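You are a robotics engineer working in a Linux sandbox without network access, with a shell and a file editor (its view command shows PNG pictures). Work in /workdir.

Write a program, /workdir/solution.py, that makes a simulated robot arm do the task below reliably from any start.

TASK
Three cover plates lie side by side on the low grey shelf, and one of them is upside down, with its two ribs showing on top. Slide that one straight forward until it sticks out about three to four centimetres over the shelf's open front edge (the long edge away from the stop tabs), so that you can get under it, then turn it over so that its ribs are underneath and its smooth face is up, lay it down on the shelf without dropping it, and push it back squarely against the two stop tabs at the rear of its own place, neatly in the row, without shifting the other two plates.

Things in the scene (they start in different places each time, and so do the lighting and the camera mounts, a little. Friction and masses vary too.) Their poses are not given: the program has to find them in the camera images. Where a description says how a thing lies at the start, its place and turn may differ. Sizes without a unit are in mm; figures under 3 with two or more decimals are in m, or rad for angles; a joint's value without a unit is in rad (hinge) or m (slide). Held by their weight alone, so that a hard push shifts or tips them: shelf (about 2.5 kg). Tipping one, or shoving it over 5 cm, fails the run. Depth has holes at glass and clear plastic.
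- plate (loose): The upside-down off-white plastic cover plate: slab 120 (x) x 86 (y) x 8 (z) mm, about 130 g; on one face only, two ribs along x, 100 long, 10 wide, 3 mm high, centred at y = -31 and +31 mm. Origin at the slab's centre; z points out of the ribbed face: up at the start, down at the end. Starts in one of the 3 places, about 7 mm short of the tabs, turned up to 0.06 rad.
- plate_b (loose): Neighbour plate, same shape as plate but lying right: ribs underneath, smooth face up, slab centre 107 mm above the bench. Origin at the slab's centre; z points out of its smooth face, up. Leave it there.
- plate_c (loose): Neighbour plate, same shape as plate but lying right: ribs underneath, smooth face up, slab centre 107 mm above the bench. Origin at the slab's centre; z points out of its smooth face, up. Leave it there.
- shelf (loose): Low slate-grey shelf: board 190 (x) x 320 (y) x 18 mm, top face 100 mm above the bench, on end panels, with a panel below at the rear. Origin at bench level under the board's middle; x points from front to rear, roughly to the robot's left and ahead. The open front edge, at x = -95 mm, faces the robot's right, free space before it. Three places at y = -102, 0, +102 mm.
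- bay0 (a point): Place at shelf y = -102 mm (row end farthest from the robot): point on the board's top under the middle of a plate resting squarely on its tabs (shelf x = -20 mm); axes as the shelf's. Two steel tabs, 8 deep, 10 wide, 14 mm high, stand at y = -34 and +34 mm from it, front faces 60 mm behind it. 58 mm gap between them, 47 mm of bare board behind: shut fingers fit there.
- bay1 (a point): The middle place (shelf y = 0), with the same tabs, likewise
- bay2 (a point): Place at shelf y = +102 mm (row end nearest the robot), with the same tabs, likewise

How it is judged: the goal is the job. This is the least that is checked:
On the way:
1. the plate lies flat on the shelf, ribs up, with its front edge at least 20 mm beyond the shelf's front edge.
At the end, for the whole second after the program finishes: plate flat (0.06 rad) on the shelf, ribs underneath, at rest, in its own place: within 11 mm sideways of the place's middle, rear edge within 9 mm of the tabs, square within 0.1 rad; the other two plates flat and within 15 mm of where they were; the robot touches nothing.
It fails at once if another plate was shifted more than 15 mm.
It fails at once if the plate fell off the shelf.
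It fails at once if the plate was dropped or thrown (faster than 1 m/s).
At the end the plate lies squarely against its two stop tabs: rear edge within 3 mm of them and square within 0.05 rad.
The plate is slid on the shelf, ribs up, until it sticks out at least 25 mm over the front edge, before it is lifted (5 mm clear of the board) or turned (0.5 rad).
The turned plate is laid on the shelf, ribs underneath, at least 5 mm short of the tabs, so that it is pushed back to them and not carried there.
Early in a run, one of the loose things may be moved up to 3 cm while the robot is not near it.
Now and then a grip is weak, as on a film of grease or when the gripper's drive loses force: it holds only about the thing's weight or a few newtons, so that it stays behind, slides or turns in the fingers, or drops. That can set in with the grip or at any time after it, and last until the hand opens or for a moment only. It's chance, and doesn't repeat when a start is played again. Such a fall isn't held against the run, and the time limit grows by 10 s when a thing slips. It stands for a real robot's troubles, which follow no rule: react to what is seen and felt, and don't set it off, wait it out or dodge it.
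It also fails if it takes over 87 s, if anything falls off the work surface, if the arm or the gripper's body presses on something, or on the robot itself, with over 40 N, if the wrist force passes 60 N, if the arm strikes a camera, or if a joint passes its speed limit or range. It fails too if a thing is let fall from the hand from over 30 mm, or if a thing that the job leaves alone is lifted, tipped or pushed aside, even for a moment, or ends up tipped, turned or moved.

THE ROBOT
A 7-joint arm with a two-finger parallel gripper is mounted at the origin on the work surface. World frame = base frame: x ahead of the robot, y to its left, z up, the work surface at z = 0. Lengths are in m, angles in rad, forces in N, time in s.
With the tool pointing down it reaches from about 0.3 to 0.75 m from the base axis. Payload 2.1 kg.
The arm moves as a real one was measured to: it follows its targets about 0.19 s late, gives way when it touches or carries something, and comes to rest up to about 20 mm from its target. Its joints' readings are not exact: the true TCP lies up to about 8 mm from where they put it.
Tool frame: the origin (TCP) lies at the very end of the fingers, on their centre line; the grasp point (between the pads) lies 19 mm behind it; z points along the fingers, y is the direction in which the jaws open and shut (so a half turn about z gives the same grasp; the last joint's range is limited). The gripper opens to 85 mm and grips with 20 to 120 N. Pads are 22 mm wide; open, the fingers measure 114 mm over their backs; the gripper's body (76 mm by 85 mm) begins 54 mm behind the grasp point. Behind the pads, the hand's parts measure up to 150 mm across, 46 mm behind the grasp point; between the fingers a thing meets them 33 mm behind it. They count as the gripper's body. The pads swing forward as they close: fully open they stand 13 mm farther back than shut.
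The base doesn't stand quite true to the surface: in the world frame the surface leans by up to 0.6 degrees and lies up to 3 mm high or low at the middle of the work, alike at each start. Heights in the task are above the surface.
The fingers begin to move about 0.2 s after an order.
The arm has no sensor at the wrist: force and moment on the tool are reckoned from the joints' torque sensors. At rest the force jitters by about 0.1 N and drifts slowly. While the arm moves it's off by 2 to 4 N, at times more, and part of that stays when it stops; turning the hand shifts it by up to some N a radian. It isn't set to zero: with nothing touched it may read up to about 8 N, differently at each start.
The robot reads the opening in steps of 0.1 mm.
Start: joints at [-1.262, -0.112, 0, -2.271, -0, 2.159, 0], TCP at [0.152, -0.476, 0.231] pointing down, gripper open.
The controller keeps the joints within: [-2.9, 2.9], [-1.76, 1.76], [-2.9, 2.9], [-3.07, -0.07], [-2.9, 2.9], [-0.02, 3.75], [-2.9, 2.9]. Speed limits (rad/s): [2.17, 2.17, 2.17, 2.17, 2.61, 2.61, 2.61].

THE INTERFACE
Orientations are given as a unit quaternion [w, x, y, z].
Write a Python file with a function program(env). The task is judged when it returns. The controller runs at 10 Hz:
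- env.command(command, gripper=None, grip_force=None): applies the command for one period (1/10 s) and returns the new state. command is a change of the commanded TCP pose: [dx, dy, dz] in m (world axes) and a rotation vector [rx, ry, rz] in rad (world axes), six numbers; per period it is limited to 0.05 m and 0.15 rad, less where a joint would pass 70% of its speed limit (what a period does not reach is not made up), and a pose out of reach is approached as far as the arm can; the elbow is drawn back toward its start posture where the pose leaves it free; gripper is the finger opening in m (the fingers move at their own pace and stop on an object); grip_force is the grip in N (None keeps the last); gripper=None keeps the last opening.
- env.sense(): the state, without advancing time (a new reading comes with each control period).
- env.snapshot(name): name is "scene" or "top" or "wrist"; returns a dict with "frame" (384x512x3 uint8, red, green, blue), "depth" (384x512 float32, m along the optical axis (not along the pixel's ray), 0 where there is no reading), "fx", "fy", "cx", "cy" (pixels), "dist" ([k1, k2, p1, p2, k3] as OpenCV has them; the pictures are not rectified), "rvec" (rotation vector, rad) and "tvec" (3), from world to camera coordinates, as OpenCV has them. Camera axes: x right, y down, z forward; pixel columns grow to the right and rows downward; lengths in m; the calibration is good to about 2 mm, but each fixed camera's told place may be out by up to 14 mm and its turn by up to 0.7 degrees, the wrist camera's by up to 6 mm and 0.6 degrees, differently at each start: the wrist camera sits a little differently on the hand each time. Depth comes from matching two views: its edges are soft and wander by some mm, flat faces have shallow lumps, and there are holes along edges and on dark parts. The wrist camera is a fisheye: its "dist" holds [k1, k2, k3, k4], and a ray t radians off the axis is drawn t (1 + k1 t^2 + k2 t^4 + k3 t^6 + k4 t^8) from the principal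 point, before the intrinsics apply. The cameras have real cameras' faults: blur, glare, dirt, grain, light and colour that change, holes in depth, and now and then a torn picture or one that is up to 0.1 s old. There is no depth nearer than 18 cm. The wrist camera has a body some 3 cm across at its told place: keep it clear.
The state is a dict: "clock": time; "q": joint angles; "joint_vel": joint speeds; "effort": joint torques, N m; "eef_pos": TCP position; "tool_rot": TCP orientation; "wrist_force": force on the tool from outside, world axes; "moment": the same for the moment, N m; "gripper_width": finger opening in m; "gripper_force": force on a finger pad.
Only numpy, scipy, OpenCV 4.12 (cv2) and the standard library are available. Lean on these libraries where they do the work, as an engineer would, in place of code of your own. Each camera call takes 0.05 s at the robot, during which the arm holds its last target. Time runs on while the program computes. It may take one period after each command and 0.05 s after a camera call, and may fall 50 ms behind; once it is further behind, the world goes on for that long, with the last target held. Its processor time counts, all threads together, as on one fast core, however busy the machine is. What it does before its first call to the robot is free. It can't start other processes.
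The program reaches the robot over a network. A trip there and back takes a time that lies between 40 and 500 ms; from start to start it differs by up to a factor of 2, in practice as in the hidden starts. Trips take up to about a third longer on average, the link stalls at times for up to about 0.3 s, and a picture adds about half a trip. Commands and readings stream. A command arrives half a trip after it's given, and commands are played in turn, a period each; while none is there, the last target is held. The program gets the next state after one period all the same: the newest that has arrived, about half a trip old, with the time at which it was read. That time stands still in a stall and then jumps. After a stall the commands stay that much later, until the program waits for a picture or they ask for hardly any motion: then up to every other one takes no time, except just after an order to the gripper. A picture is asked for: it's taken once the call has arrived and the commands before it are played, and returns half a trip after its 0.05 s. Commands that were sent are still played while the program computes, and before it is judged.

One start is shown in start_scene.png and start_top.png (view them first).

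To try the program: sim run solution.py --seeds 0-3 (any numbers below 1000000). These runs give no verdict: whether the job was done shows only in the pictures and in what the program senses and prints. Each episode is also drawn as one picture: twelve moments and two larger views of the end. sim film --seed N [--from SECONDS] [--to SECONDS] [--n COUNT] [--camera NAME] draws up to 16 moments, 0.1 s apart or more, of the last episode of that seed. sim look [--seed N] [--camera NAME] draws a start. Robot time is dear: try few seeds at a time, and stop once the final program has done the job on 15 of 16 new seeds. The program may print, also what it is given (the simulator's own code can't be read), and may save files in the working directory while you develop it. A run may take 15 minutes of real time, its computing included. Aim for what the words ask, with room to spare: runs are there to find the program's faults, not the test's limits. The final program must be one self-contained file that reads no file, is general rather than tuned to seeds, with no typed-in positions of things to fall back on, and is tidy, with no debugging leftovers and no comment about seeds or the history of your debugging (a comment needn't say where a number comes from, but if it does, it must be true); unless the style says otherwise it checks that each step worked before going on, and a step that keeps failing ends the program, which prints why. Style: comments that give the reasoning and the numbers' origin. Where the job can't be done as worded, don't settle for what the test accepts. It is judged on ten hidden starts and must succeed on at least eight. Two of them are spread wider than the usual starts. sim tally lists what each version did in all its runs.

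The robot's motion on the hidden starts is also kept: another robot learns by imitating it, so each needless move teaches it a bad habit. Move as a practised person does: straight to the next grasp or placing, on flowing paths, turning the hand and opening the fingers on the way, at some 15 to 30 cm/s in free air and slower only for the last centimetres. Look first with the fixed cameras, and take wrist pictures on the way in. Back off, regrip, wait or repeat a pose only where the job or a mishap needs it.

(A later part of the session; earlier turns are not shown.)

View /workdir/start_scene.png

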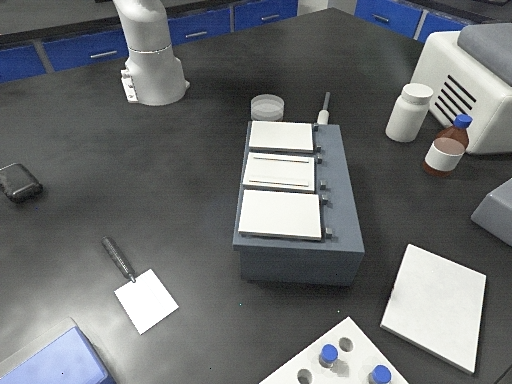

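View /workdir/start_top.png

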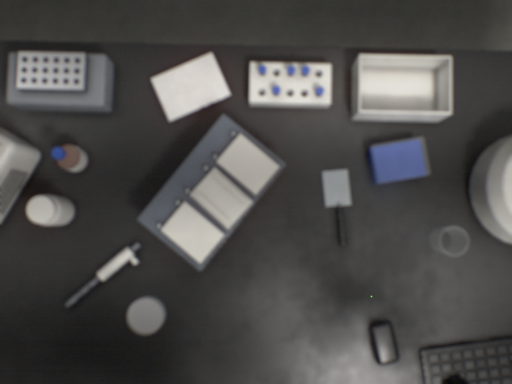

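```bash
cd /workdir/dev; cat > e.py <<'E'
import pickle,glob,sys
from dbg import *
from ex1 import tcp
log,shots=pickle.load(open(sorted(glob.glob('../data/e_*'))[-1],'rb'))
for i,(tag,T,s) in enumerate(log):
    M=tcp(s)
    print(i,tag,'%.2f'%s['clock'],np.round(T[:3,3]*1000,1),'err',np.round((M[:3,3]-T[:3,3])*1000,1),np.round(rotvec_of(M[:3,:3]@T[:3,:3].T)*1000),'F',np.round(s['wrist_force'],1),round(s['gripper_width']*1000,1), np.round(s['q'],2) if tag[-1]=='h' and log[min(i+1,len(log)-1)][0]!=tag else '')
cv2.imwrite('../m.png',tile([s[1]['frame'][...,::-1] for s in shots[1:]],4))
E
python3 e.py | tr -s ' '
```

View /workdir/m.png

View /workdir/pics/film_7_1.png

```text
0 go 0.49 [ 152.9 -475. 228.7] err [-1.1 -1. 0.1] [-0. 0. -2.] F [-0.3 -2.2 -0.6] 85.3 
1 go 0.59 [ 156. -472.1 228.5] err [-4.2 -3.8 0.4] [-0. 0. -7.] F [-0.4 -2.1 -0.4] 85.3 
2 go 0.70 [ 161.2 -467.4 228. ] err [-9.4 -8.5 0.8] [ 0. 0. -15.] F [-0.3 -1.8 -0.4] 85.3 
3 go 0.79 [ 168.5 -460.9 227.4] err [-16.4 -14.9 1.4] [ 0. 0. -25.] F [-0.7 -1.9 -0.4] 75.5 
4 go 0.89 [ 177.6 -452.6 226.5] err [-23.7 -22. 1.7] [ 2. 1. -36.] F [-1.2 -2.2 -0.2] 61.5 
5 go 1.00 [ 188.6 -442.6 225.6] err [-29.7 -28.6 0.9] [ 5. 2. -41.] F [-1.9 -1.8 0.8] 45.2 
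6 go 1.08 [ 201.4 -431.1 224.4] err [-36.4 -36. 0.1] [ 9. 5. -46.] F [-1.2 -2.6 0.4] 32.1 
7 go 1.20 [ 215.8 -418. 223.1] err [-40.5 -41.3 -1.1] [ 14. 9. -45.] F [-0.6 -1.8 0.3] 13.6 
8 go 1.30 [ 231.7 -403.7 221.7] err [-45.8 -46.9 -1.1] [ 17. 11. -50.] F [-0.7 -1.9 0.9] 0.3 
9 go 1.39 [ 248.9 -388.1 220.2] err [-51.1 -52.5 -0.4] [ 18. 12. -58.] F [-0.5 -2.5 1.1] 0.0 
10 go 1.47 [ 267.3 -371.4 218.6] err [-58.4 -59.7 0.7] [ 18. 12. -70.] F [-0.5 -2.2 -0.2] 0.0 
11 go 1.60 [ 286.7 -353.9 216.8] err [-55.8 -58. 1.2] [ 18. 12. -67.] F [ 0.4 -1.7 -0.8] 0.0 
12 go 1.69 [ 306.9 -335.6 215.1] err [-60.3 -62.1 2. ] [ 17. 13. -75.] F [ 0.4 -1.7 -0.4] 0.0 
13 go 1.79 [ 327.7 -316.8 213.2] err [-63.2 -64.5 2.5] [ 17. 13. -80.] F [-1.1 -1.3 -0.7] 0.0 
14 go 1.89 [ 348.9 -297.6 211.3] err [-65.5 -66.2 2.9] [ 16. 13. -84.] F [-0.2 -1.9 -0.2] 0.0 
15 go 1.99 [ 370.3 -278.3 209.4] err [-66.9 -67. 3.1] [ 15. 13. -86.] F [ 0.3 -0.9 0.7] 0.0 
16 go 2.10 [ 391.7 -258.9 207.5] err [-66. -65.3 3.5] [ 12. 13. -85.] F [ 0.7 -1.3 -1.4] 0.0 
17 go 2.19 [ 413. -239.7 205.6] err [-68.8 -66. 4.8] [ 9. 13. -88.] F [ 0.4 -1.1 -2. ] 0.0 
18 go 2.29 [ 433.8 -220.9 203.8] err [-70.4 -64.2 6.4] [ 3. 11. -87.] F [ 1. 0.2 -0.4] 0.0 
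19 go 2.39 [ 453.9 -202.6 202. ] err [-72.3 -61.5 6.8] [ -3. 10. -86.] F [ 1.3 0.5 -0.6] 0.0 
20 go 2.49 [ 473.3 -185.1 200.3] err [-73.5 -58. 6.4] [ -6. 8. -84.] F [ 0.1 0.7 -1. ] 0.0 
21 go 2.59 [ 491.7 -168.5 198.6] err [-72.7 -54.5 6.3] [ -4. 4. -82.] F [ 0.8 0.8 -1.3] 0.0 
22 go 2.69 [ 508.9 -152.9 197.1] err [-70.2 -50.5 6.3] [ 1. 0. -79.] F [ 1. 0.3 -0.7] 0.0 
23 go 2.80 [ 524.8 -138.5 195.7] err [-65.5 -45.5 6.2] [ 4. -2. -73.] F [ 0.7 1.3 -1.1] 0.0 
24 go 2.88 [ 539.2 -125.5 194.4] err [-66.2 -46.2 6.3] [ 5. -2. -74.] F [ 1.1 0.8 -0.4] 0.0 
25 go 2.99 [ 552. -113.9 193.3] err [-58.6 -39.9 5.5] [ 5. -3. -62.] F [ 0.6 0.3 -0.4] 0.0 
26 go 3.08 [ 563. -104. 192.3] err [-54.3 -36.8 4.9] [ 4. -5. -55.] F [0.9 0.9 0.1] 0.0 
27 go 3.19 [572.2 -95.7 191.5] err [-46.6 -31.1 3.7] [ 5. -8. -44.] F [ 1.5 0.8 -0.6] 0.0 
28 go 3.30 [579.4 -89.1 190.8] err [-38.5 -24.9 2.5] [ 5. -12. -33.] F [ 1. 0.5 -0.3] 0.0 
29 go 3.39 [584.6 -84.4 190.4] err [-32. -19.8 1.4] [ 6. -15. -24.] F [ 0.9 1.2 -0. ] 0.0 
30 go 3.49 [587.8 -81.6 190.1] err [-24. -13.1 0.3] [ 8. -19. -13.] F [ 1.9 1.6 -0.7] 0.0 
31 go 3.60 [588.8 -80.6 190. ] err [-15.3 -6. -1. ] [ 10. -23. -1.] F [ 2.7 2.3 -1. ] 0.0 
32 goh 3.69 [588.8 -80.6 190. ] err [-9.4 -1.3 -2. ] [ 12. -23. 7.] F [ 2. 1.9 -1.4] 0.0 
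33 goh 3.80 [588.8 -80.6 190. ] err [-4.7 1.8 -2.7] [ 13. -23. 13.] F [ 1.9 3. -2. ] 0.0 
34 goh 3.88 [588.8 -80.6 190. ] err [-2.7 2.5 -3.1] [ 13. -23. 14.] F [ 1.7 2.8 -1.6] 0.0 
35 goh 4.00 [588.8 -80.6 190. ] err [-1.6 2. -3.3] [ 11. -22. 14.] F [ 1.2 3.1 -1.4] 0.0 
36 goh 4.10 [588.8 -80.6 190. ] err [-1.4 1.1 -3.3] [ 9. -22. 13.] F [ 1.1 3.4 -1.9] 0.0 
37 goh 4.18 [588.8 -80.6 190. ] err [-1.3 0.5 -3.3] [ 7. -21. 13.] F [ 1.4 3.3 -1.6] 0.0 
38 goh 4.28 [588.8 -80.6 190. ] err [-1.2 0.1 -3.4] [ 5. -21. 13.] F [ 1.2 3.5 -1.7] 0.0 
39 goh 4.40 [588.8 -80.6 190. ] err [-1.1 -0.3 -3.6] [ 3. -20. 13.] F [ 1. 3.5 -1.7] 0.0 
40 goh 4.49 [588.8 -80.6 190. ] err [-1. -0.6 -3.7] [ 1. -20. 13.] F [ 1.1 3.5 -1.8] 0.0 
41 goh 4.59 [588.8 -80.6 190. ] err [-1. -0.9 -3.8] [ -1. -20. 12.] F [ 1. 3.5 -2. ] 0.0 
42 goh 4.68 [588.8 -80.6 190. ] err [-0.9 -1.2 -3.9] [ -3. -19. 12.] F [ 1.1 3.7 -1.8] 0.0 
43 goh 4.79 [588.8 -80.6 190. ] err [-0.9 -1.6 -4. ] [ -5. -19. 12.] F [ 1.1 3.7 -1.4] 0.0 [-0.37 0.2 0.24 -2.01 -0.06 2.23 0.47]
44 down 5.12 [589.2 -80.4 188.9] err [-1.1 -2.7 -3.2] [-10. -18. 12.] F [ 1.3 3.4 -1. ] 0.0 
45 down 5.23 [590.2 -79.6 185.5] err [-2.1 -3.5 0.1] [-10. -18. 12.] F [ 1.2 3.7 -0.9] 0.0 
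46 down 5.34 [591.8 -78.4 180.2] err [-3.8 -4.8 5.4] [-11. -18. 12.] F [ 1.3 3.5 -0.9] 0.0 
47 down 5.43 [594. -76.8 173.4] err [-6. -6.5 11.9] [-12. -17. 11.] F [ 1.3 3. -0.4] 0.0 
48 down 5.53 [596.4 -74.9 165.3] err [-8.8 -7.7 18.1] [-12. -14. 12.] F [1.7 2.9 0.2] 0.0 
49 down 5.63 [599.1 -72.9 156.7] err [-12.3 -8.3 22.7] [-11. -7. 14.] F [1.2 2.2 0.5] 0.0 
50 down 5.74 [601.7 -70.9 148.1] err [-15.4 -8.1 24.7] [-9. 2. 16.] F [1. 1.9 1. ] 0.0 
51 down 5.83 [604.2 -69. 140.1] err [-16.6 -7.9 25.8] [-7. 4. 19.] F [1.4 1.5 0.7] 0.0 
52 down 5.93 [606.3 -67.4 133.2] err [-16.6 -7.2 24. ] [-5. 6. 20.] F [0.9 2.1 0.6] 0.0 
53 down 6.04 [608. -66.2 127.9] err [-15.5 -5.9 19.5] [-3. 6. 21.] F [1.2 1.5 0.6] 0.0 
54 down 6.14 [609. -65.4 124.5] err [-14.1 -4.5 14.4] [-1. 7. 21.] F [ 0.9 1.9 -0.2] 0.0 
55 down 6.22 [609.3 -65.1 123.4] err [-12.6 -3.3 9.4] [ 0. 8. 21.] F [0.7 2.1 0. ] 0.0 
56 downh 6.33 [609.3 -65.1 123.4] err [-10.8 -2. 3.5] [ 1. 8. 21.] F [ 0.3 2.4 -0.3] 0.0 
57 downh 6.42 [609.3 -65.1 123.4] err [-9.4 -1.3 -0.3] [ 1. 9. 22.] F [ 0.3 2.4 -0.1] 0.0 
58 downh 6.54 [609.3 -65.1 123.4] err [-8.5 -1.2 -2.1] [-0. 9. 22.] F [ 0.7 2.2 -0.2] 0.0 
59 downh 6.62 [609.3 -65.1 123.4] err [-8.1 -1.5 -2.2] [-2. 9. 22.] F [ 0.9 2.3 -0.2] 0.0 
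60 downh 6.74 [609.3 -65.1 123.4] err [-7.4 -2.1 -1.6] [-4. 8. 22.] F [ 0.8 2.5 -0.1] 0.0 
61 downh 6.83 [609.3 -65.1 123.4] err [-7.3 -2.4 -1.5] [-5. 8. 22.] F [ 0.9 2.7 -0. ] 0.0 
62 downh 6.92 [609.3 -65.1 123.4] err [-7.2 -2.6 -1.5] [-7. 8. 22.] F [ 1.2 2.8 -0.4] 0.0 
63 downh 7.03 [609.3 -65.1 123.4] err [-7.2 -2.7 -1.6] [-7. 8. 22.] F [ 1.4 2.8 -0.3] 0.0 
64 downh 7.14 [609.3 -65.1 123.4] err [-7.2 -2.7 -1.6] [-8. 8. 21.] F [ 1.3 2.6 -0.2] 0.0 
65 downh 7.22 [609.3 -65.1 123.4] err [-7.2 -2.7 -1.6] [-8. 8. 20.] F [ 1.2 2.9 -0. ] 0.0 [-0.21 0.34 0.11 -1.98 -0.06 2.31 0.49]
66 touch 7.34 [609.3 -65.1 122.4] err [-7.2 -2.7 -0.7] [-8. 9. 19.] F [ 1.2 2.8 -0.2] 0.0 
67 touch 7.43 [609.3 -65.1 121.4] err [-7.1 -2.6 0.3] [-8. 9. 18.] F [1.2 2.6 0. ] 0.0 
68 touch 7.53 [609.3 -65.1 120.4] err [-7.2 -2.6 1.2] [-8. 9. 17.] F [ 1. 2.6 -0.5] 0.0 
69 touch 7.63 [609.3 -65.1 119.4] err [-7.2 -2.6 2.2] [-9. 9. 17.] F [ 1.1 2.7 -0.1] 0.0 
70 touch 7.72 [609.3 -65.1 118.4] err [-7.1 -2.6 2.9] [-9. 9. 16.] F [1.3 2.5 0.1] 0.0 
71 touch 7.83 [609.3 -65.1 117.4] err [-7. -2.6 3.2] [-9. 9. 15.] F [1.3 2.4 0.3] 0.0 
72 touch 7.94 [609.3 -65.1 116.4] err [-6.9 -2.6 3.1] [-9. 9. 15.] F [1.6 2. 0.5] 0.0 
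73 touch 8.04 [609.3 -65.1 115.4] err [-6.8 -2.6 3. ] [-9. 9. 14.] F [1.8 1.6 0.9] 0.0 
74 touch 8.14 [609.3 -65.1 114.4] err [-6.6 -2.6 2.9] [-9. 9. 13.] F [2. 2.1 1.2] 0.0 
75 touch 8.22 [609.3 -65.1 113.4] err [-6.5 -2.6 3. ] [-9. 9. 13.] F [1.8 2. 1.2] 0.0 
76 touch 8.33 [609.3 -65.1 112.4] err [-6.4 -2.5 3. ] [-9. 9. 12.] F [2. 1.9 1.2] 0.0 
77 touch 8.44 [609.3 -65.1 111.4] err [-6.3 -2.6 3. ] [-9. 9. 12.] F [1.6 2. 1. ] 0.0 
78 touch 8.53 [609.3 -65.1 110.4] err [-6.2 -2.5 3.1] [-9. 9. 11.] F [1.6 1.9 1.3] 0.0 
79 touch 8.64 [609.3 -65.1 109.4] err [-6.1 -2.5 3.1] [-9. 9. 11.] F [1.4 1.9 1.4] 0.0 
80 touch 8.72 [609.3 -65.1 108.4] err [-6. -2.5 3.3] [-9. 9. 10.] F [1.4 1.9 1.2] 0.0 
81 touch 8.82 [609.3 -65.1 107.4] err [-5.9 -2.5 3.4] [-9. 9. 10.] F [1.3 1.9 1.6] 0.0 
82 touch 8.93 [609.3 -65.1 106.4] err [-5.7 -2.5 3.2] [-9. 9. 9.] F [1.2 1.9 1.3] 0.0 
83 touch 9.03 [609.3 -65.1 105.4] err [-5.6 -2.5 3.2] [-9. 9. 9.] F [1.6 1.8 1.1] 0.0 
84 touch 9.12 [609.3 -65.1 104.4] err [-5.5 -2.5 3.4] [-9. 9. 9.] F [1.2 1.8 1.3] 0.0 
85 touch 9.23 [609.3 -65.1 103.4] err [-5.4 -2.5 3.3] [-9. 9. 8.] F [1.6 1.9 1.5] 0.0 
86 touch 9.34 [609.3 -65.1 102.4] err [-5.3 -2.5 3.3] [-10. 9. 8.] F [1.3 2. 1.4] 0.0 
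87 touch 9.43 [609.3 -65.1 101.4] err [-5.2 -2.5 3.4] [-10. 9. 7.] F [1.6 1.9 1.2] 0.0 
88 touch 9.53 [609.3 -65.1 100.4] err [-5.1 -2.5 3.4] [-10. 9. 7.] F [1.4 1.8 1.3] 0.0 
89 touch 9.63 [609.3 -65.1 99.4] err [-5. -2.5 3.4] [-10. 9. 7.] F [1.7 2.1 1.4] 0.0 
90 touch 9.73 [609.3 -65.1 98.4] err [-5. -2.4 3.6] [-10. 9. 7.] F [-0.2 2.3 5.1] 0.0 
91 touch 9.83 [609.3 -65.1 97.4] err [-4.9 -2.4 4.6] [-10. 9. 6.] F [0.3 2.2 4.4] 0.0 
92 touch 9.93 [609.3 -65.1 96.4] err [-4.9 -2.4 5.6] [-10. 9. 6.] F [0. 2.2 4.9] 0.0 
93 touch 10.04 [609.3 -65.1 95.4] err [-4.9 -2.4 6.6] [-10. 9. 6.] F [0.1 1.9 5.5] 0.0 
94 touch 10.13 [609.3 -65.1 94.4] err [-4.9 -2.4 7.6] [-10. 9. 5.] F [-0.3 2.1 5.7] 0.0 
95 touch 10.24 [609.3 -65.1 93.4] err [-4.9 -2.4 8.6] [-10. 9. 5.] F [-0.2 2.2 5.9] 0.0 
96 touch 10.32 [609.3 -65.1 92.4] err [-4.9 -2.4 9.6] [-10. 9. 5.] F [-0.4 2.2 6.2] 0.0 
97 touch 10.43 [609.3 -65.1 91.4] err [-4.9 -2.4 10.6] [-10. 9. 4.] F [-0.4 2.2 6.5] 0.0 
98 touch 10.54 [609.3 -65.1 90.4] err [-5. -2.5 11.5] [-10. 9. 4.] F [-0.7 2.1 6.9] 0.0 
99 touch 10.64 [609.3 -65.1 89.4] err [-4.9 -2.4 12.5] [-10. 9. 4.] F [-0.9 2.1 7.5] 0.0 [-0.14 0.38 0.03 -1.98 -0.03 2.35 0.49]
100 t 10.72 [609.3 -65.1 89.4] err [-4.9 -2.4 12.5] [-10. 9. 4.] F [-1.1 2.1 7.7] 0.0 
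101 th 10.82 [609.3 -65.1 89.4] err [-4.9 -2.5 12.5] [-10. 9. 3.] F [-1.4 2.2 8.3] 0.0 
102 th 10.93 [609.3 -65.1 89.4] err [-4.9 -2.4 12.5] [-11. 9. 3.] F [-1.4 2.1 8.6] 0.0 
103 th 11.03 [609.3 -65.1 89.4] err [-4.9 -2.4 12.5] [-11. 9. 3.] F [-1.3 2.4 8.9] 0.0 
104 th 11.12 [609.3 -65.1 89.4] err [-4.9 -2.4 12.5] [-11. 9. 3.] F [-1.3 2.3 9. ] 0.0 
105 th 11.24 [609.3 -65.1 89.4] err [-4.9 -2.4 12.5] [-11. 9. 3.] F [-1.5 2.3 8.9] 0.0 
106 th 11.34 [609.3 -65.1 89.4] err [-4.9 -2.4 12.5] [-11. 9. 2.] F [-1.6 2.1 9.1] 0.0 [-0.13 0.38 0.03 -1.98 -0.03 2.35 0.49]
107 up 11.68 [609.3 -65.1 90.4] err [-4.9 -2.5 11.5] [-11. 9. 2.] F [-1.3 2.1 9.6] 0.0 
108 up 11.77 [609.3 -65.1 91.4] err [-4.9 -2.4 10.5] [-11. 9. 2.] F [-1.4 2.1 9.6] 0.0 
109 up 11.88 [609.3 -65.1 92.4] err [-4.9 -2.5 9.5] [-11. 9. 2.] F [-1.5 2.1 9.5] 0.0 
110 up 11.97 [609.3 -65.1 93.4] err [-4.9 -2.4 8.5] [-11. 9. 2.] F [-1.7 2.1 9.6] 0.0 
111 up 12.07 [609.3 -65.1 94.4] err [-4.9 -2.4 7.5] [-11. 9. 1.] F [-1.6 2.1 9.6] 0.0 
112 up 12.18 [609.3 -65.1 95.4] err [-4.9 -2.4 6.5] [-11. 9. 1.] F [-1.7 2. 9.7] 0.0 
113 up 12.28 [609.3 -65.1 96.4] err [-5. -2.4 5.4] [-11. 9. 1.] F [-1.5 2. 9.8] 0.0 
114 up 12.38 [609.3 -65.1 97.4] err [-4.9 -2.4 4.5] [-11. 9. 1.] F [-1.5 1.9 9.8] 0.0 
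115 up 12.47 [609.3 -65.1 98.4] err [-4.9 -2.4 3.5] [-11. 9. 1.] F [-1.4 2. 9.5] 0.0 
116 up 12.58 [609.3 -65.1 99.4] err [-4.9 -2.5 2.5] [-11. 9. 1.] F [-1.3 2.1 8.7] 0.0 
117 up 12.68 [609.3 -65.1 100.4] err [-4.9 -2.4 1.5] [-11. 9. 1.] F [-1.2 2. 8.4] 0.0 
118 up 12.78 [609.3 -65.1 101.4] err [-4.9 -2.4 0.5] [-11. 9. 1.] F [-1.2 2.1 7.9] 0.0 
119 up 12.88 [609.3 -65.1 102.4] err [-4.9 -2.4 -0.4] [-11. 9. 0.] F [-1.1 2.2 7.5] 0.0 
120 up 12.97 [609.3 -65.1 103.4] err [-4.9 -2.4 -1.4] [-11. 9. 0.] F [-1.1 2.1 7.1] 0.0 
121 up 13.08 [609.3 -65.1 104.4] err [-4.9 -2.4 -2.4] [-11. 9. 0.] F [-1. 2. 6.6] 0.0 
122 up 13.18 [609.3 -65.1 105.4] err [-4.9 -2.4 -3.4] [-11. 9. -0.] F [-1. 1.9 5.9] 0.0 
123 up 13.28 [609.3 -65.1 106.4] err [-4.8 -2.4 -4.4] [-11. 9. -0.] F [-1.1 1.9 5.6] 0.0 
124 up 13.38 [609.3 -65.1 107.4] err [-4.8 -2.4 -5.3] [-11. 9. -0.] F [-0.7 2.1 5.1] 0.0 
125 up 13.48 [609.3 -65.1 108.4] err [-4.8 -2.4 -6.3] [-11. 9. -0.] F [-0.7 1.9 4.6] 0.0 
126 up 13.57 [609.3 -65.1 109.4] err [-4.8 -2.4 -7.3] [-11. 9. -0.] F [-0.5 2. 4. ] 0.0 
127 up 13.66 [609.3 -65.1 110.4] err [-4.6 -2.4 -8.2] [-11. 9. -1.] F [1.6 1.8 1.4] 0.0 
128 up 13.78 [609.3 -65.1 111.4] err [-4. -2.4 -8.6] [-11. 7. -1.] F [1.6 2. 0.7] 0.0 
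129 u 13.88 [609.3 -65.1 111.4] err [-3.3 -2.3 -8.1] [-11. 6. -1.] F [1.5 2.1 0.3] 0.0 
130 uh 13.97 [609.3 -65.1 111.4] err [-2.8 -2.4 -7.6] [-11. 5. -1.] F [1.6 2.1 0.2] 0.0 
131 uh 14.07 [609.3 -65.1 111.4] err [-2.2 -2.5 -7.1] [-11. 4. -1.] F [1.4 2.4 0.2] 0.0 
132 uh 14.18 [609.3 -65.1 111.4] err [-1.9 -2.5 -6.9] [-11. 3. -1.] F [1.6 2.1 0.2] 0.0 
133 uh 14.28 [609.3 -65.1 111.4] err [-1.9 -2.5 -6.9] [-11. 3. -1.] F [ 1.4 2.4 -0.1] 0.0 
134 uh 14.38 [609.3 -65.1 111.4] err [-1.9 -2.5 -6.9] [-11. 3. -1.] F [1.3 2.4 0.1] 0.0 
135 uh 14.47 [609.3 -65.1 111.4] err [-1.9 -2.5 -6.9] [-11. 3. -1.] F [ 1.4 2.3 -0.1] 0.0 [-0.12 0.38 0.02 -1.98 -0.02 2.35 0.49]
136 slide 14.57 [609.1 -65.5 111.4] err [-1.7 -2.1 -6.9] [-11. 3. -1.] F [1.1 2.2 0.1] 0.0 
137 slide 14.68 [608.4 -66.6 111.4] err [-1. -1.1 -6.9] [-11. 3. -1.] F [ 1.5 2.3 -0.2] 0.0 
138 slide 14.78 [607.2 -68.4 111.4] err [ 0.2 0.7 -6.9] [-11. 3. -1.] F [ 1.4 2.4 -0.2] 0.0 
139 slide 14.88 [605.7 -70.8 111.4] err [ 1.7 2.9 -6.9] [-12. 3. -2.] F [ 1.5 2.7 -0. ] 0.0 
140 slide 14.97 [603.7 -73.8 111.4] err [ 3.6 5.1 -6.9] [-12. 3. -3.] F [1.6 2.7 0.2] 0.0 
141 slide 15.07 [601.5 -77.3 111.4] err [ 5.7 7.1 -6.9] [-13. 3. -5.] F [ 1.9 2.8 -0. ] 0.0 
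142 slide 15.18 [599. -81.1 111.4] err [ 7.9 8.7 -6.9] [-14. 4. -8.] F [1.7 2.4 0.1] 0.0 
143 slide 15.28 [596.3 -85.2 111.4] err [10.2 10.1 -6.9] [-15. 4. -11.] F [ 1.6 2.7 -0.6] 0.0 
144 slide 15.38 [593.6 -89.5 111.4] err [12.6 11.6 -6.9] [-17. 4. -12.] F [ 2.1 2.4 -0.3] 0.0 
145 slide 15.48 [590.8 -93.7 111.4] err [14.6 12.2 -6.9] [-17. 4. -12.] F [ 2.6 2.4 -0. ] -0.0 
146 slide 15.53 [588.2 -97.8 111.4] err [16.6 14.6 -6.9] [-18. 5. -12.] F [ 2.7 2.6 -0.5] -0.0 
147 slide 15.68 [ 585.7 -101.6 111.4] err [15.7 13. -6.9] [-18. 8. -12.] F [ 2.4 2.3 -0.8] -0.0 
148 slide 15.78 [ 583.4 -105.1 111.4] err [14.9 12.1 -7. ] [-18. 10. -12.] F [ 2.1 2.8 -1.5] -0.0 
149 slide 15.88 [ 581.5 -108.1 111.4] err [13.6 10.6 -6.9] [-17. 12. -12.] F [ 1.5 2.4 -1.3] -0.0 
150 slide 15.97 [ 579.9 -110.5 111.4] err [12.1 8.9 -6.9] [-17. 14. -12.] F [ 1.3 2.4 -1.2] -0.0 
151 slide 16.07 [ 578.8 -112.3 111.4] err [10.8 7.1 -6.8] [-17. 15. -12.] F [ 1.2 2. -0.6] -0.0 
152 slide 16.16 [ 578.1 -113.4 111.4] err [ 9.6 5.6 -6.7] [-16. 15. -12.] F [ 1.5 1.8 -0.9] -0.0 
153 slide 16.27 [ 577.8 -113.8 111.4] err [ 7.7 3. -6.7] [-16. 15. -12.] F [ 1.4 2.3 -0.6] -0.0 
154 slideh 16.38 [ 577.8 -113.8 111.4] err [ 6.3 1.2 -6.6] [-16. 15. -12.] F [ 1.5 1.7 -0.3] -0.0 
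155 slideh 16.48 [ 577.8 -113.8 111.4] err [ 5.4 0. -6.5] [-16. 15. -12.] F [ 1.4 1.8 -0.6] -0.0 
156 slideh 16.58 [ 577.8 -113.8 111.4] err [ 4.8 -0.5 -6.5] [-16. 15. -12.] F [ 1.5 1.9 -0.5] -0.0 
157 slideh 16.68 [ 577.8 -113.8 111.4] err [ 4.7 -0.6 -6.4] [-16. 15. -12.] F [ 1.5 2. -0.3] -0.0 
158 slideh 16.77 [ 577.8 -113.8 111.4] err [ 4.6 -0.6 -6.4] [-16. 15. -12.] F [ 1.6 1.9 -0.5] -0.0 
159 slideh 16.88 [ 577.8 -113.8 111.4] err [ 4.6 -0.6 -6.4] [-16. 15. -12.] F [ 1.3 1.9 -0.3] -0.0 
160 slideh 16.98 [ 577.8 -113.8 111.4] err [ 4.6 -0.5 -6.4] [-16. 15. -12.] F [ 1.5 1.9 -0.5] -0.0 
161 slideh 17.07 [ 577.8 -113.8 111.4] err [ 4.6 -0.5 -6.4] [-16. 15. -12.] F [ 1.5 1.8 -0.5] -0.0 [-0.16 0.34 -0.02 -2.03 -0.01 2.36 0.41]
162 lift 17.63 [ 577.8 -113.8 113.7] err [ 4.6 -0.6 -8.7] [-16. 15. -12.] F [ 1.5 2.1 -0.3] -0.0 
163 lift 17.74 [ 577.8 -113.8 120.2] err [ 4.6 -0.6 -15.2] [-16. 15. -12.] F [ 1.5 2.2 -0.4] -0.0 
164 lift 17.85 [ 577.8 -113.8 129.9] err [ 4.7 -0.7 -24.6] [-16. 15. -12.] F [ 1.5 2.1 -0.4] -0.0 
165 lift 17.95 [ 577.8 -113.8 141.4] err [ 5.3 -0.9 -34.3] [-17. 12. -13.] F [ 0.7 1.8 -1.1] 0.0 
166 lift 18.05 [ 577.8 -113.8 152.9] err [ 7. -1.4 -41.2] [-18. 4. -13.] F [ 0.4 1.6 -1.6] 0.0 
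167 lift 18.15 [ 577.8 -113.8 162.6] err [ 8.9 -1.8 -43.4] [-19. -6. -13.] F [ 1.7 0.8 -1.1] 0.0 
168 lift 18.24 [ 577.8 -113.8 169.1] err [ 8.6 -1.8 -41.2] [-20. -9. -14.] F [ 2. 0.3 -0.8] 0.0 
169 lift 18.35 [ 577.8 -113.8 171.4] err [ 7.3 -1.5 -31.4] [-20. -11. -14.] F [ 1.9 0.8 -0.4] 0.0 
170 pitch 18.44 [ 577.4 -114.4 171.4] err [ 6.5 -0.7 -21.2] [-24. -10. -14.] F [ 0.9 1.1 -0.3] 0.0 
171 pitch 18.54 [ 576.3 -116.2 171.3] err [ 6.8 1.3 -12.1] [-35. -4. -15.] F [ 1.4 1.4 -0.3] 0.0 
172 pitch 18.65 [ 574.4 -119.1 171.1] err [ 8.1 4.2 -6.6] [-54. 6. -14.] F [ 1.9 1.4 -0.5] 0.0 
173 pitch 18.75 [ 571.8 -123.1 170.9] err [10.7 7.9 -5.3] [-77. 22. -14.] F [ 2.3 1.3 -0.9] 8.4 
174 pitch 18.84 [ 568.5 -128.2 170.6] err [13.8 12. -5. ] [-99. 41. -15.] F [ 2.1 1.7 -0.9] 22.1 
175 pitch 18.94 [ 564.6 -134.3 170.3] err [17. 15.7 -4.9] [-119. 64. -15.] F [ 2.6 1.1 -0.2] 37.0 
176 pitch 19.04 [ 560.1 -141.2 170. ] err [19.3 18.8 -5.2] [-135. 88. -14.] F [ 3. 1. -0.6] 45.0 
177 pitch 19.13 [ 555.1 -148.9 169.5] err [21.4 21.9 -5.3] [-152. 110. -13.] F [ 2.7 1.1 -0.1] 45.0 
178 pitch 19.24 [ 549.7 -157.2 169.1] err [23. 23.5 -5.3] [-161. 122. -12.] F [2.7 1.3 0.5] 45.0 
179 pitch 19.35 [ 544. -166. 168.6] err [23.8 24.8 -5.1] [-166. 131. -11.] F [ 3.6 1.7 -0.5] 45.0 
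180 pitch 19.44 [ 538.1 -175.2 168.2] err [24.8 27. -4.9] [-178. 142. -10.] F [ 2.7 0.8 -0.7] 45.0 
181 pitch 19.54 [ 532. -184.6 167.7] err [25.8 27.6 -4.6] [-187. 144. -10.] F [ 1.8 0.4 -0.5] 45.0 
182 pitch 19.65 [ 525.8 -194.1 167.2] err [26.8 25.5 -5.2] [-195. 138. -15.] F [1.2 1. 0.6] 45.0 
183 pitch 19.74 [ 519.7 -203.5 166.7] err [26.5 25.7 -5.8] [-208. 143. -18.] F [ 0.8 -0.2 -0.6] 45.0 
184 pitch 19.85 [ 513.8 -212.7 166.2] err [23.1 25. -4.8] [-206. 141. -19.] F [ 1.4 -0.8 -0.9] 45.0 
185 pitch 19.94 [ 508.1 -221.5 165.7] err [20.7 25.6 -2.6] [-210. 143. -19.] F [ 1.6 -0.5 0.4] 45.0 
186 pitch 20.03 [ 502.7 -229.8 165.3] err [17.8 26.2 -1.4] [-210. 144. -19.] F [ 0.9 -0.9 0.2] 45.0 
187 pitch 20.14 [ 497.7 -237.5 164.9] err [12.6 25.9 -1.9] [-197. 138. -19.] F [ 0.3 0.1 -0.4] 45.0 
188 pitch 20.25 [ 493.2 -244.4 164.5] err [ 8.5 25.2 -2.6] [-181. 131. -18.] F [-0. -1. -1.] 45.0 
189 pitch 20.34 [ 489.3 -250.4 164.2] err [ 6.8 24.5 -3. ] [-172. 126. -17.] F [ 0.2 -0.3 -1.4] 45.0 
190 pitch 20.45 [ 486. -255.5 163.9] err [ 4.5 21.5 -3.5] [-151. 114. -17.] F [ 0.9 -1.2 -1.6] 45.0 
191 pitch 20.53 [ 483.4 -259.6 163.7] err [ 3.2 19.3 -4. ] [-140. 108. -17.] F [ 0.9 -1.6 -0.3] 45.0 
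192 pitch 20.63 [ 481.5 -262.5 163.5] err [ 0.7 15.3 -4.9] [-119. 95. -16.] F [ 0.4 -3.1 -0.2] 45.0 
193 pitch 20.74 [ 480.3 -264.3 163.4] err [-1.8 10.9 -6. ] [-93. 80. -16.] F [-0.7 -2.8 0.5] 45.0 
194 pitch 20.85 [ 480. -264.9 163.4] err [-3.8 6.8 -7.1] [-67. 63. -16.] F [-0.7 -3. -0.7] 45.0 [-0.89 0.41 -0.03 -2.03 1.02 1.74 -0.89]
195 pitchh 20.94 [ 480. -264.9 163.4] err [-5.1 3.8 -7.9] [-48. 51. -15.] F [-0.7 -2.3 -1. ] 45.0 
196 pitchh 21.02 [ 480. -264.9 163.4] err [-5.6 1.9 -8.5] [-36. 43. -14.] F [-0.4 -2.6 -0.7] 45.0 
197 pitchh 21.14 [ 480. -264.9 163.4] err [-5.1 0.3 -8.8] [-26. 36. -15.] F [-0.6 -3.1 -1.2] 45.0 
198 pitchh 21.24 [ 480. -264.9 163.4] err [-3.8 0.1 -8.1] [-22. 31. -16.] F [-0.2 -3. -1.1] 45.0 
199 pitchh 21.34 [ 480. -264.9 163.4] err [-2.7 0.8 -6.8] [-19. 26. -15.] F [-0.9 -2.8 -1.5] 45.0 
200 pitchh 21.44 [ 480. -264.9 163.4] err [-1.7 1.4 -5.4] [-16. 22. -15.] F [-1. -3.1 -1.4] 45.0 
201 pitchh 21.53 [ 480. -264.9 163.4] err [-1.2 1.7 -4.2] [-14. 18. -15.] F [-0.9 -3. -1.1] 45.0 
202 pitchh 21.64 [ 480. -264.9 163.4] err [-0.7 1.8 -3.1] [-10. 14. -16.] F [-0.7 -2.9 -1.1] 45.0 
203 pitchh 21.74 [ 480. -264.9 163.4] err [-0.4 1.8 -2.2] [ -7. 11. -17.] F [-1.2 -2.9 -1.5] 45.0 
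204 pitchh 21.84 [ 480. -264.9 163.4] err [-0.1 1.9 -1.5] [ -4. 7. -18.] F [-0.8 -2.5 -1.3] 45.0 [-1.02 0.46 0.09 -1.99 1.02 1.7 -0.9 ]
205 pre 22.41 [ 480.1 -264.6 162.6] err [-0.8 2.2 0.9] [ -4. 4. -15.] F [-0.7 -2.9 -1.5] 45.0 
206 pre 22.52 [ 480.7 -263.8 160.1] err [-1.3 1.6 3.4] [-20. 15. -15.] F [-0.7 -3.2 -1.4] 45.0 
207 pre 22.61 [ 481.6 -262.4 156.1] err [-2. 0.5 7.5] [-46. 32. -15.] F [-0.8 -2.9 -1. ] 45.0 
208 pre 22.71 [ 482.7 -260.7 150.9] err [-3. -0.5 11.9] [-75. 53. -15.] F [-0.6 -2.8 -0.7] 45.0 
209 pre 22.81 [ 484. -258.7 144.9] err [-4.4 -1.7 15.2] [-106. 79. -15.] F [-0.2 -2.8 0.5] 45.0 
210 pre 22.92 [ 485.4 -256.5 138.4] err [-6. -2.8 15.3] [-134. 103. -14.] F [ 0. -2.2 0.9] 45.0 
211 pre 23.02 [ 486.8 -254.3 131.9] err [-8. -2.5 14.6] [-153. 119. -9.] F [-0.9 -1.6 0.7] 45.0 
212 pre 23.11 [ 488.1 -252.3 125.9] err [-9.2 -2.1 13.9] [-163. 128. -5.] F [-1.2 -2. 0.6] 45.0 
213 pre 23.21 [ 489.2 -250.5 120.7] err [-9.7 -1.2 11.8] [-158. 127. -3.] F [-0.4 -2.2 -0.2] 45.0 
214 pre 23.30 [ 490.1 -249.2 116.8] err [-9.6 -0.1 8.9] [-146. 121. -2.] F [-0.6 -2.8 -0.1] 45.0 
215 pre 23.42 [ 490.6 -248.4 114.3] err [-8.8 1.7 3.1] [-116. 103. -1.] F [-0.5 -3.2 -1.2] 45.0 
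216 pre 23.52 [ 490.8 -248.1 113.4] err [-7.7 3.3 -2.4] [-86. 85. -0.] F [-0.7 -2.8 -1.6] 45.0 
217 preh 23.62 [ 490.8 -248.1 113.4] err [-6.3 4.5 -7.4] [-57. 67. -1.] F [-1. -2.5 -1.9] 45.0 
218 preh 23.71 [ 490.8 -248.1 113.4] err [ -4.8 4.7 -10.5] [-38. 54. -3.] F [-0.5 -2.6 -2.3] 45.0 
219 preh 23.80 [ 490.8 -248.1 113.4] err [ -3.1 4.2 -11.8] [-26. 46. -6.] F [-1. -2.8 -2.6] 45.0 
220 preh 23.92 [ 490.8 -248.1 113.4] err [ -1.2 3.1 -10.7] [-20. 38. -10.] F [-1. -3. -3.] 45.0 
221 preh 24.01 [ 490.8 -248.1 113.4] err [-0.2 2.3 -8.7] [-18. 32. -12.] F [-1.1 -2.5 -3. ] 45.0 
222 preh 24.11 [ 490.8 -248.1 113.4] err [ 0.6 1.8 -6.4] [-17. 26. -14.] F [-1.3 -2.9 -3.9] 45.0 
223 preh 24.21 [ 490.8 -248.1 113.4] err [ 1.1 1.4 -4.7] [-15. 22. -16.] F [-1.4 -2.9 -3.5] 45.0 
224 preh 24.31 [ 490.8 -248.1 113.4] err [ 1. 1.4 -3.6] [-13. 18. -15.] F [-1.5 -2.8 -3.4] 45.0 
225 preh 24.42 [ 490.8 -248.1 113.4] err [ 0.5 1.6 -2.9] [-11. 15. -14.] F [-1.5 -2.7 -3.4] 45.0 
226 preh 24.52 [ 490.8 -248.1 113.4] err [ 0. 1.9 -2.4] [ -9. 12. -13.] F [-1.3 -2.6 -3.7] 45.0 [-1.29 0.86 0.34 -1.83 1.03 1.57 -1.02]
227 l 25.09 [ 490.8 -248.1 115.3] err [-1.2 2.2 -2.7] [ -3. 3. -10.] F [-0.6 -3.1 -3.3] 45.0 
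228 l 25.18 [ 490.8 -248.1 120.7] err [-1.1 2.3 -8.1] [ -3. 3. -10.] F [-0.8 -2.8 -3.3] 45.0 
229 l 25.27 [ 490.8 -248.1 128.8] err [ -1. 2.4 -15.9] [ -4. 2. -10.] F [-0.9 -2.8 -3.1] 45.0 
230 l 25.38 [ 490.8 -248.1 138.4] err [ -0.5 2.4 -24.1] [-4. -1. -9.] F [-1.3 -2.6 -3.9] 45.0 
231 l 25.49 [ 490.8 -248.1 148. ] err [ 0.9 2.1 -30. ] [ -1. -9. -11.] F [-1.3 -2.6 -3.7] 45.0 
232 l 25.58 [ 490.8 -248.1 156.1] err [ 2.1 1.2 -34.2] [ -0. -17. -13.] F [-1.2 -2.1 -4.1] 45.0 
233 l 25.68 [ 490.8 -248.1 161.5] err [ 3.7 -0.7 -33.5] [ -1. -22. -15.] F [-0.8 -2.2 -4.2] 45.0 
234 l 25.78 [ 490.8 -248.1 163.4] err [ 5.6 -3.3 -27.5] [ -4. -23. -16.] F [-0.6 -2.4 -3.3] 45.0 
235 r1 25.88 [ 490.8 -248.1 163.4] err [ 7.1 -5.3 -19.4] [-18. -36. -16.] F [-1.3 -2.3 -3.4] 45.0 
236 r1 25.98 [ 490.8 -248.1 163.4] err [ 7.5 -6.2 -12.8] [-47. -72. -15.] F [-0.2 -2.9 -2.9] 45.0 
237 r1 26.08 [ 490.8 -248.1 163.4] err [ 7.4 -5.9 -9.1] [ -87. -128. -14.] F [-0.5 -3.9 -3.1] 45.0 
238 r1 26.18 [ 490.8 -248.1 163.4] err [ 6.8 -5.3 -8.1] [-131. -193. -13.] F [-1. -3.3 -3.8] 45.0 
239 r1 26.27 [ 490.8 -248.1 163.4] err [ 6.3 -4.6 -8.4] [-174. -260. -13.] F [-0.2 -3.7 -3.5] 45.0 
240 r1 26.37 [ 490.8 -248.1 163.4] err [ 6. -4. -8.7] [-218. -328. -12.] F [-0.3 -3.4 -4. ] 45.0 
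241 r1 26.48 [ 490.8 -248.1 163.4] err [ 5.9 -3.7 -8.9] [-248. -375. -12.] F [-0.6 -4.1 -4.3] 45.0 
242 r1 26.59 [ 490.8 -248.1 163.4] err [ 5.9 -3.7 -8.9] [-262. -396. -12.] F [-0.7 -3.9 -5. ] 45.0 
243 r1 26.68 [ 490.8 -248.1 163.4] err [ 5.7 -3.9 -9. ] [-288. -435. -12.] F [-0.3 -4.4 -4.6] 45.0 
244 r1 26.79 [ 490.8 -248.1 163.4] err [ 4.9 -4.7 -9.7] [-281. -420. -13.] F [-0.5 -3.8 -5. ] 45.0 
245 r1 26.80 [ 490.8 -248.1 163.4] err [ 4.8 -4.7 -9.8] [-349. -523. -12.] F [-0.6 -4.4 -4.8] 45.0 
246 r1 26.98 [ 490.8 -248.1 163.4] err [ 2.7 -4.6 -11.1] [-269. -395. -7.] F [-1.5 -3.2 -7.6] 45.0 
247 r1 27.07 [ 490.8 -248.1 163.4] err [ 2.2 -4. -11.5] [-266. -387. -4.] F [-0.7 -3.1 -7.4] 45.0 
248 r1 27.19 [ 490.8 -248.1 163.4] err [ 2.2 -3.5 -11.6] [-248. -357. -2.] F [-1.2 -3.6 -8. ] 45.0 
249 r1 27.29 [ 490.8 -248.1 163.4] err [ 2.2 -3.2 -11.6] [-211. -300. -2.] F [-1.7 -2.9 -9.2] 45.0 
250 r1 27.39 [ 490.8 -248.1 163.4] err [ 2.1 -3.1 -11.7] [-160. -221. -2.] F [-2.4 -2. -9.3] 45.0 
251 r1h 27.48 [ 490.8 -248.1 163.4] err [ 2. -2.9 -11.7] [-114. -148. -2.] F [-2.6 -3. -9.3] 45.0 
252 r1h 27.58 [ 490.8 -248.1 163.4] err [ 2. -2.9 -11.7] [-75. -88. -2.] F [-3.4 -2.1 -9. ] 45.0 
253 r1h 27.68 [ 490.8 -248.1 163.4] err [ 2. -2.9 -11.7] [-51. -51. -2.] F [-3. -2.4 -9. ] 45.0 
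254 r1h 27.78 [ 490.8 -248.1 163.4] err [ 2. -2.9 -11.7] [-37. -29. -2.] F [-3.3 -1.8 -8.6] 45.0 
255 r1h 27.88 [ 490.8 -248.1 163.4] err [ 2. -2.9 -11.7] [-32. -21. -2.] F [-2.9 -1.6 -8.8] 45.0 
256 r1h 27.98 [ 490.8 -248.1 163.4] err [ 2. -2.9 -11.7] [-30. -18. -2.] F [-3.2 -1.7 -8.8] 45.0 
257 r1h 28.08 [ 490.8 -248.1 163.4] err [ 2. -2.9 -11.7] [-29. -16. -2.] F [-3.1 -1.5 -8.8] 45.0 
258 r1h 28.19 [ 490.8 -248.1 163.4] err [ 2. -2.9 -11.7] [-28. -15. -2.] F [-2.9 -1.5 -8.9] 45.0 [-1.33 0.79 0.39 -1.85 1.03 1.55 0.58]
259 r2 28.60 [ 490.8 -248.1 163.4] err [ 3.3 -2. -9.4] [-32. -29. -1.] F [-3.1 -2.1 -9.4] 45.0 
260 r2 28.71 [ 490.8 -248.1 163.4] err [ 3.2 -2.3 -9.1] [-56. -67. -2.] F [ -3.3 -1.8 -10. ] 45.0 
261 r2 28.80 [ 490.8 -248.1 163.4] err [ 3.2 -2.5 -9. ] [ -93. -124. -2.] F [-3.3 -1.9 -9.7] 45.0 
262 r2 28.90 [ 490.8 -248.1 163.4] err [ 3.2 -2.6 -8.7] [-136. -191. -2.] F [ -3.2 -1.1 -10.2] 45.0 
263 r2 29.00 [ 490.8 -248.1 163.4] err [ 3.2 -2.6 -8.6] [-177. -255. -1.] F [ -3. -0.8 -10. ] 45.0 
264 r2 29.09 [ 490.8 -248.1 163.4] err [ 3.2 -2.6 -8.6] [-218. -318. -1.] F [ -2.9 -0.3 -10.3] 45.0 
265 r2 29.21 [ 490.8 -248.1 163.4] err [ 3.2 -2.6 -8.6] [-240. -352. -1.] F [ -3.6 -0.2 -10.7] 45.0 
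266 r2 29.30 [ 490.8 -248.1 163.4] err [ 3.2 -2.6 -8.6] [-267. -393. -0.] F [ -5.5 0.3 -10.3] 45.0 
267 r2 29.39 [ 490.8 -248.1 163.4] err [ 3.2 -2.6 -8.6] [-286. -422. -0.] F [ -5.8 -0. -10.1] 45.0 
268 r2 29.50 [ 490.8 -248.1 163.4] err [ 3.1 -2.7 -8.7] [-283. -418. -0.] F [-5.8 0.9 -9. ] 45.0 
269 r2 29.60 [ 490.8 -248.1 163.4] err [ 2.7 -3.1 -9.4] [-282. -413. -1.] F [-6. 0.9 -8.8] 45.0 
270 r2 29.71 [ 490.8 -248.1 163.4] err [ 1.7 -3. -10.5] [-261. -380. 1.] F [-6.5 0.5 -8.4] 45.0 
271 r2 29.80 [ 490.8 -248.1 163.4] err [ 1. -2.5 -11.3] [-242. -351. 2.] F [-7.8 0.6 -9.1] 45.0 
272 r2 29.90 [ 490.8 -248.1 163.4] err [ 0.8 -2. -11.9] [-206. -299. 2.] F [-7.5 1.4 -8.6] 45.0 
273 r2 30.00 [ 490.8 -248.1 163.4] err [ 0.8 -1.6 -12.1] [-164. -235. 2.] F [-8.4 1.6 -7.5] 45.0 
274 r2 30.10 [ 490.8 -248.1 163.4] err [ 0.9 -1.4 -12.2] [-117. -162. 2.] F [-9.7 1.4 -6.2] 45.0 
275 r2h 30.21 [ 490.8 -248.1 163.4] err [ 0.9 -1.3 -12.1] [-72. -92. 2.] F [-9. 2.5 -6.9] 45.0 
276 r2h 30.30 [ 490.8 -248.1 163.4] err [ 0.9 -1.3 -12.1] [-48. -53. 2.] F [-9.2 2.8 -6.6] 45.0 
277 r2h 30.38 [ 490.8 -248.1 163.4] err [ 0.9 -1.4 -12.1] [-35. -33. 2.] F [-9.1 3. -6.2] 45.0 
278 r2h 30.51 [ 490.8 -248.1 163.4] err [ 0.9 -1.3 -12.1] [-27. -21. 2.] F [-8.6 3.3 -6.5] 45.0 
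279 r2h 30.60 [ 490.8 -248.1 163.4] err [ 0.9 -1.3 -12. ] [-24. -18. 1.] F [-8.7 3.6 -6.4] 45.0 
280 r2h 30.70 [ 490.8 -248.1 163.4] err [ 0.9 -1.3 -12.1] [-23. -16. 1.] F [-8.7 3.6 -6.5] 45.0 
281 r2h 30.80 [ 490.8 -248.1 163.4] err [ 1. -1.2 -11.9] [-22. -15. 2.] F [-8.8 3.4 -6.4] 45.0 
282 r2h 30.90 [ 490.8 -248.1 163.4] err [ 1.4 -0.7 -11.5] [-21. -15. 3.] F [-8.9 3.2 -6.7] 45.0
```

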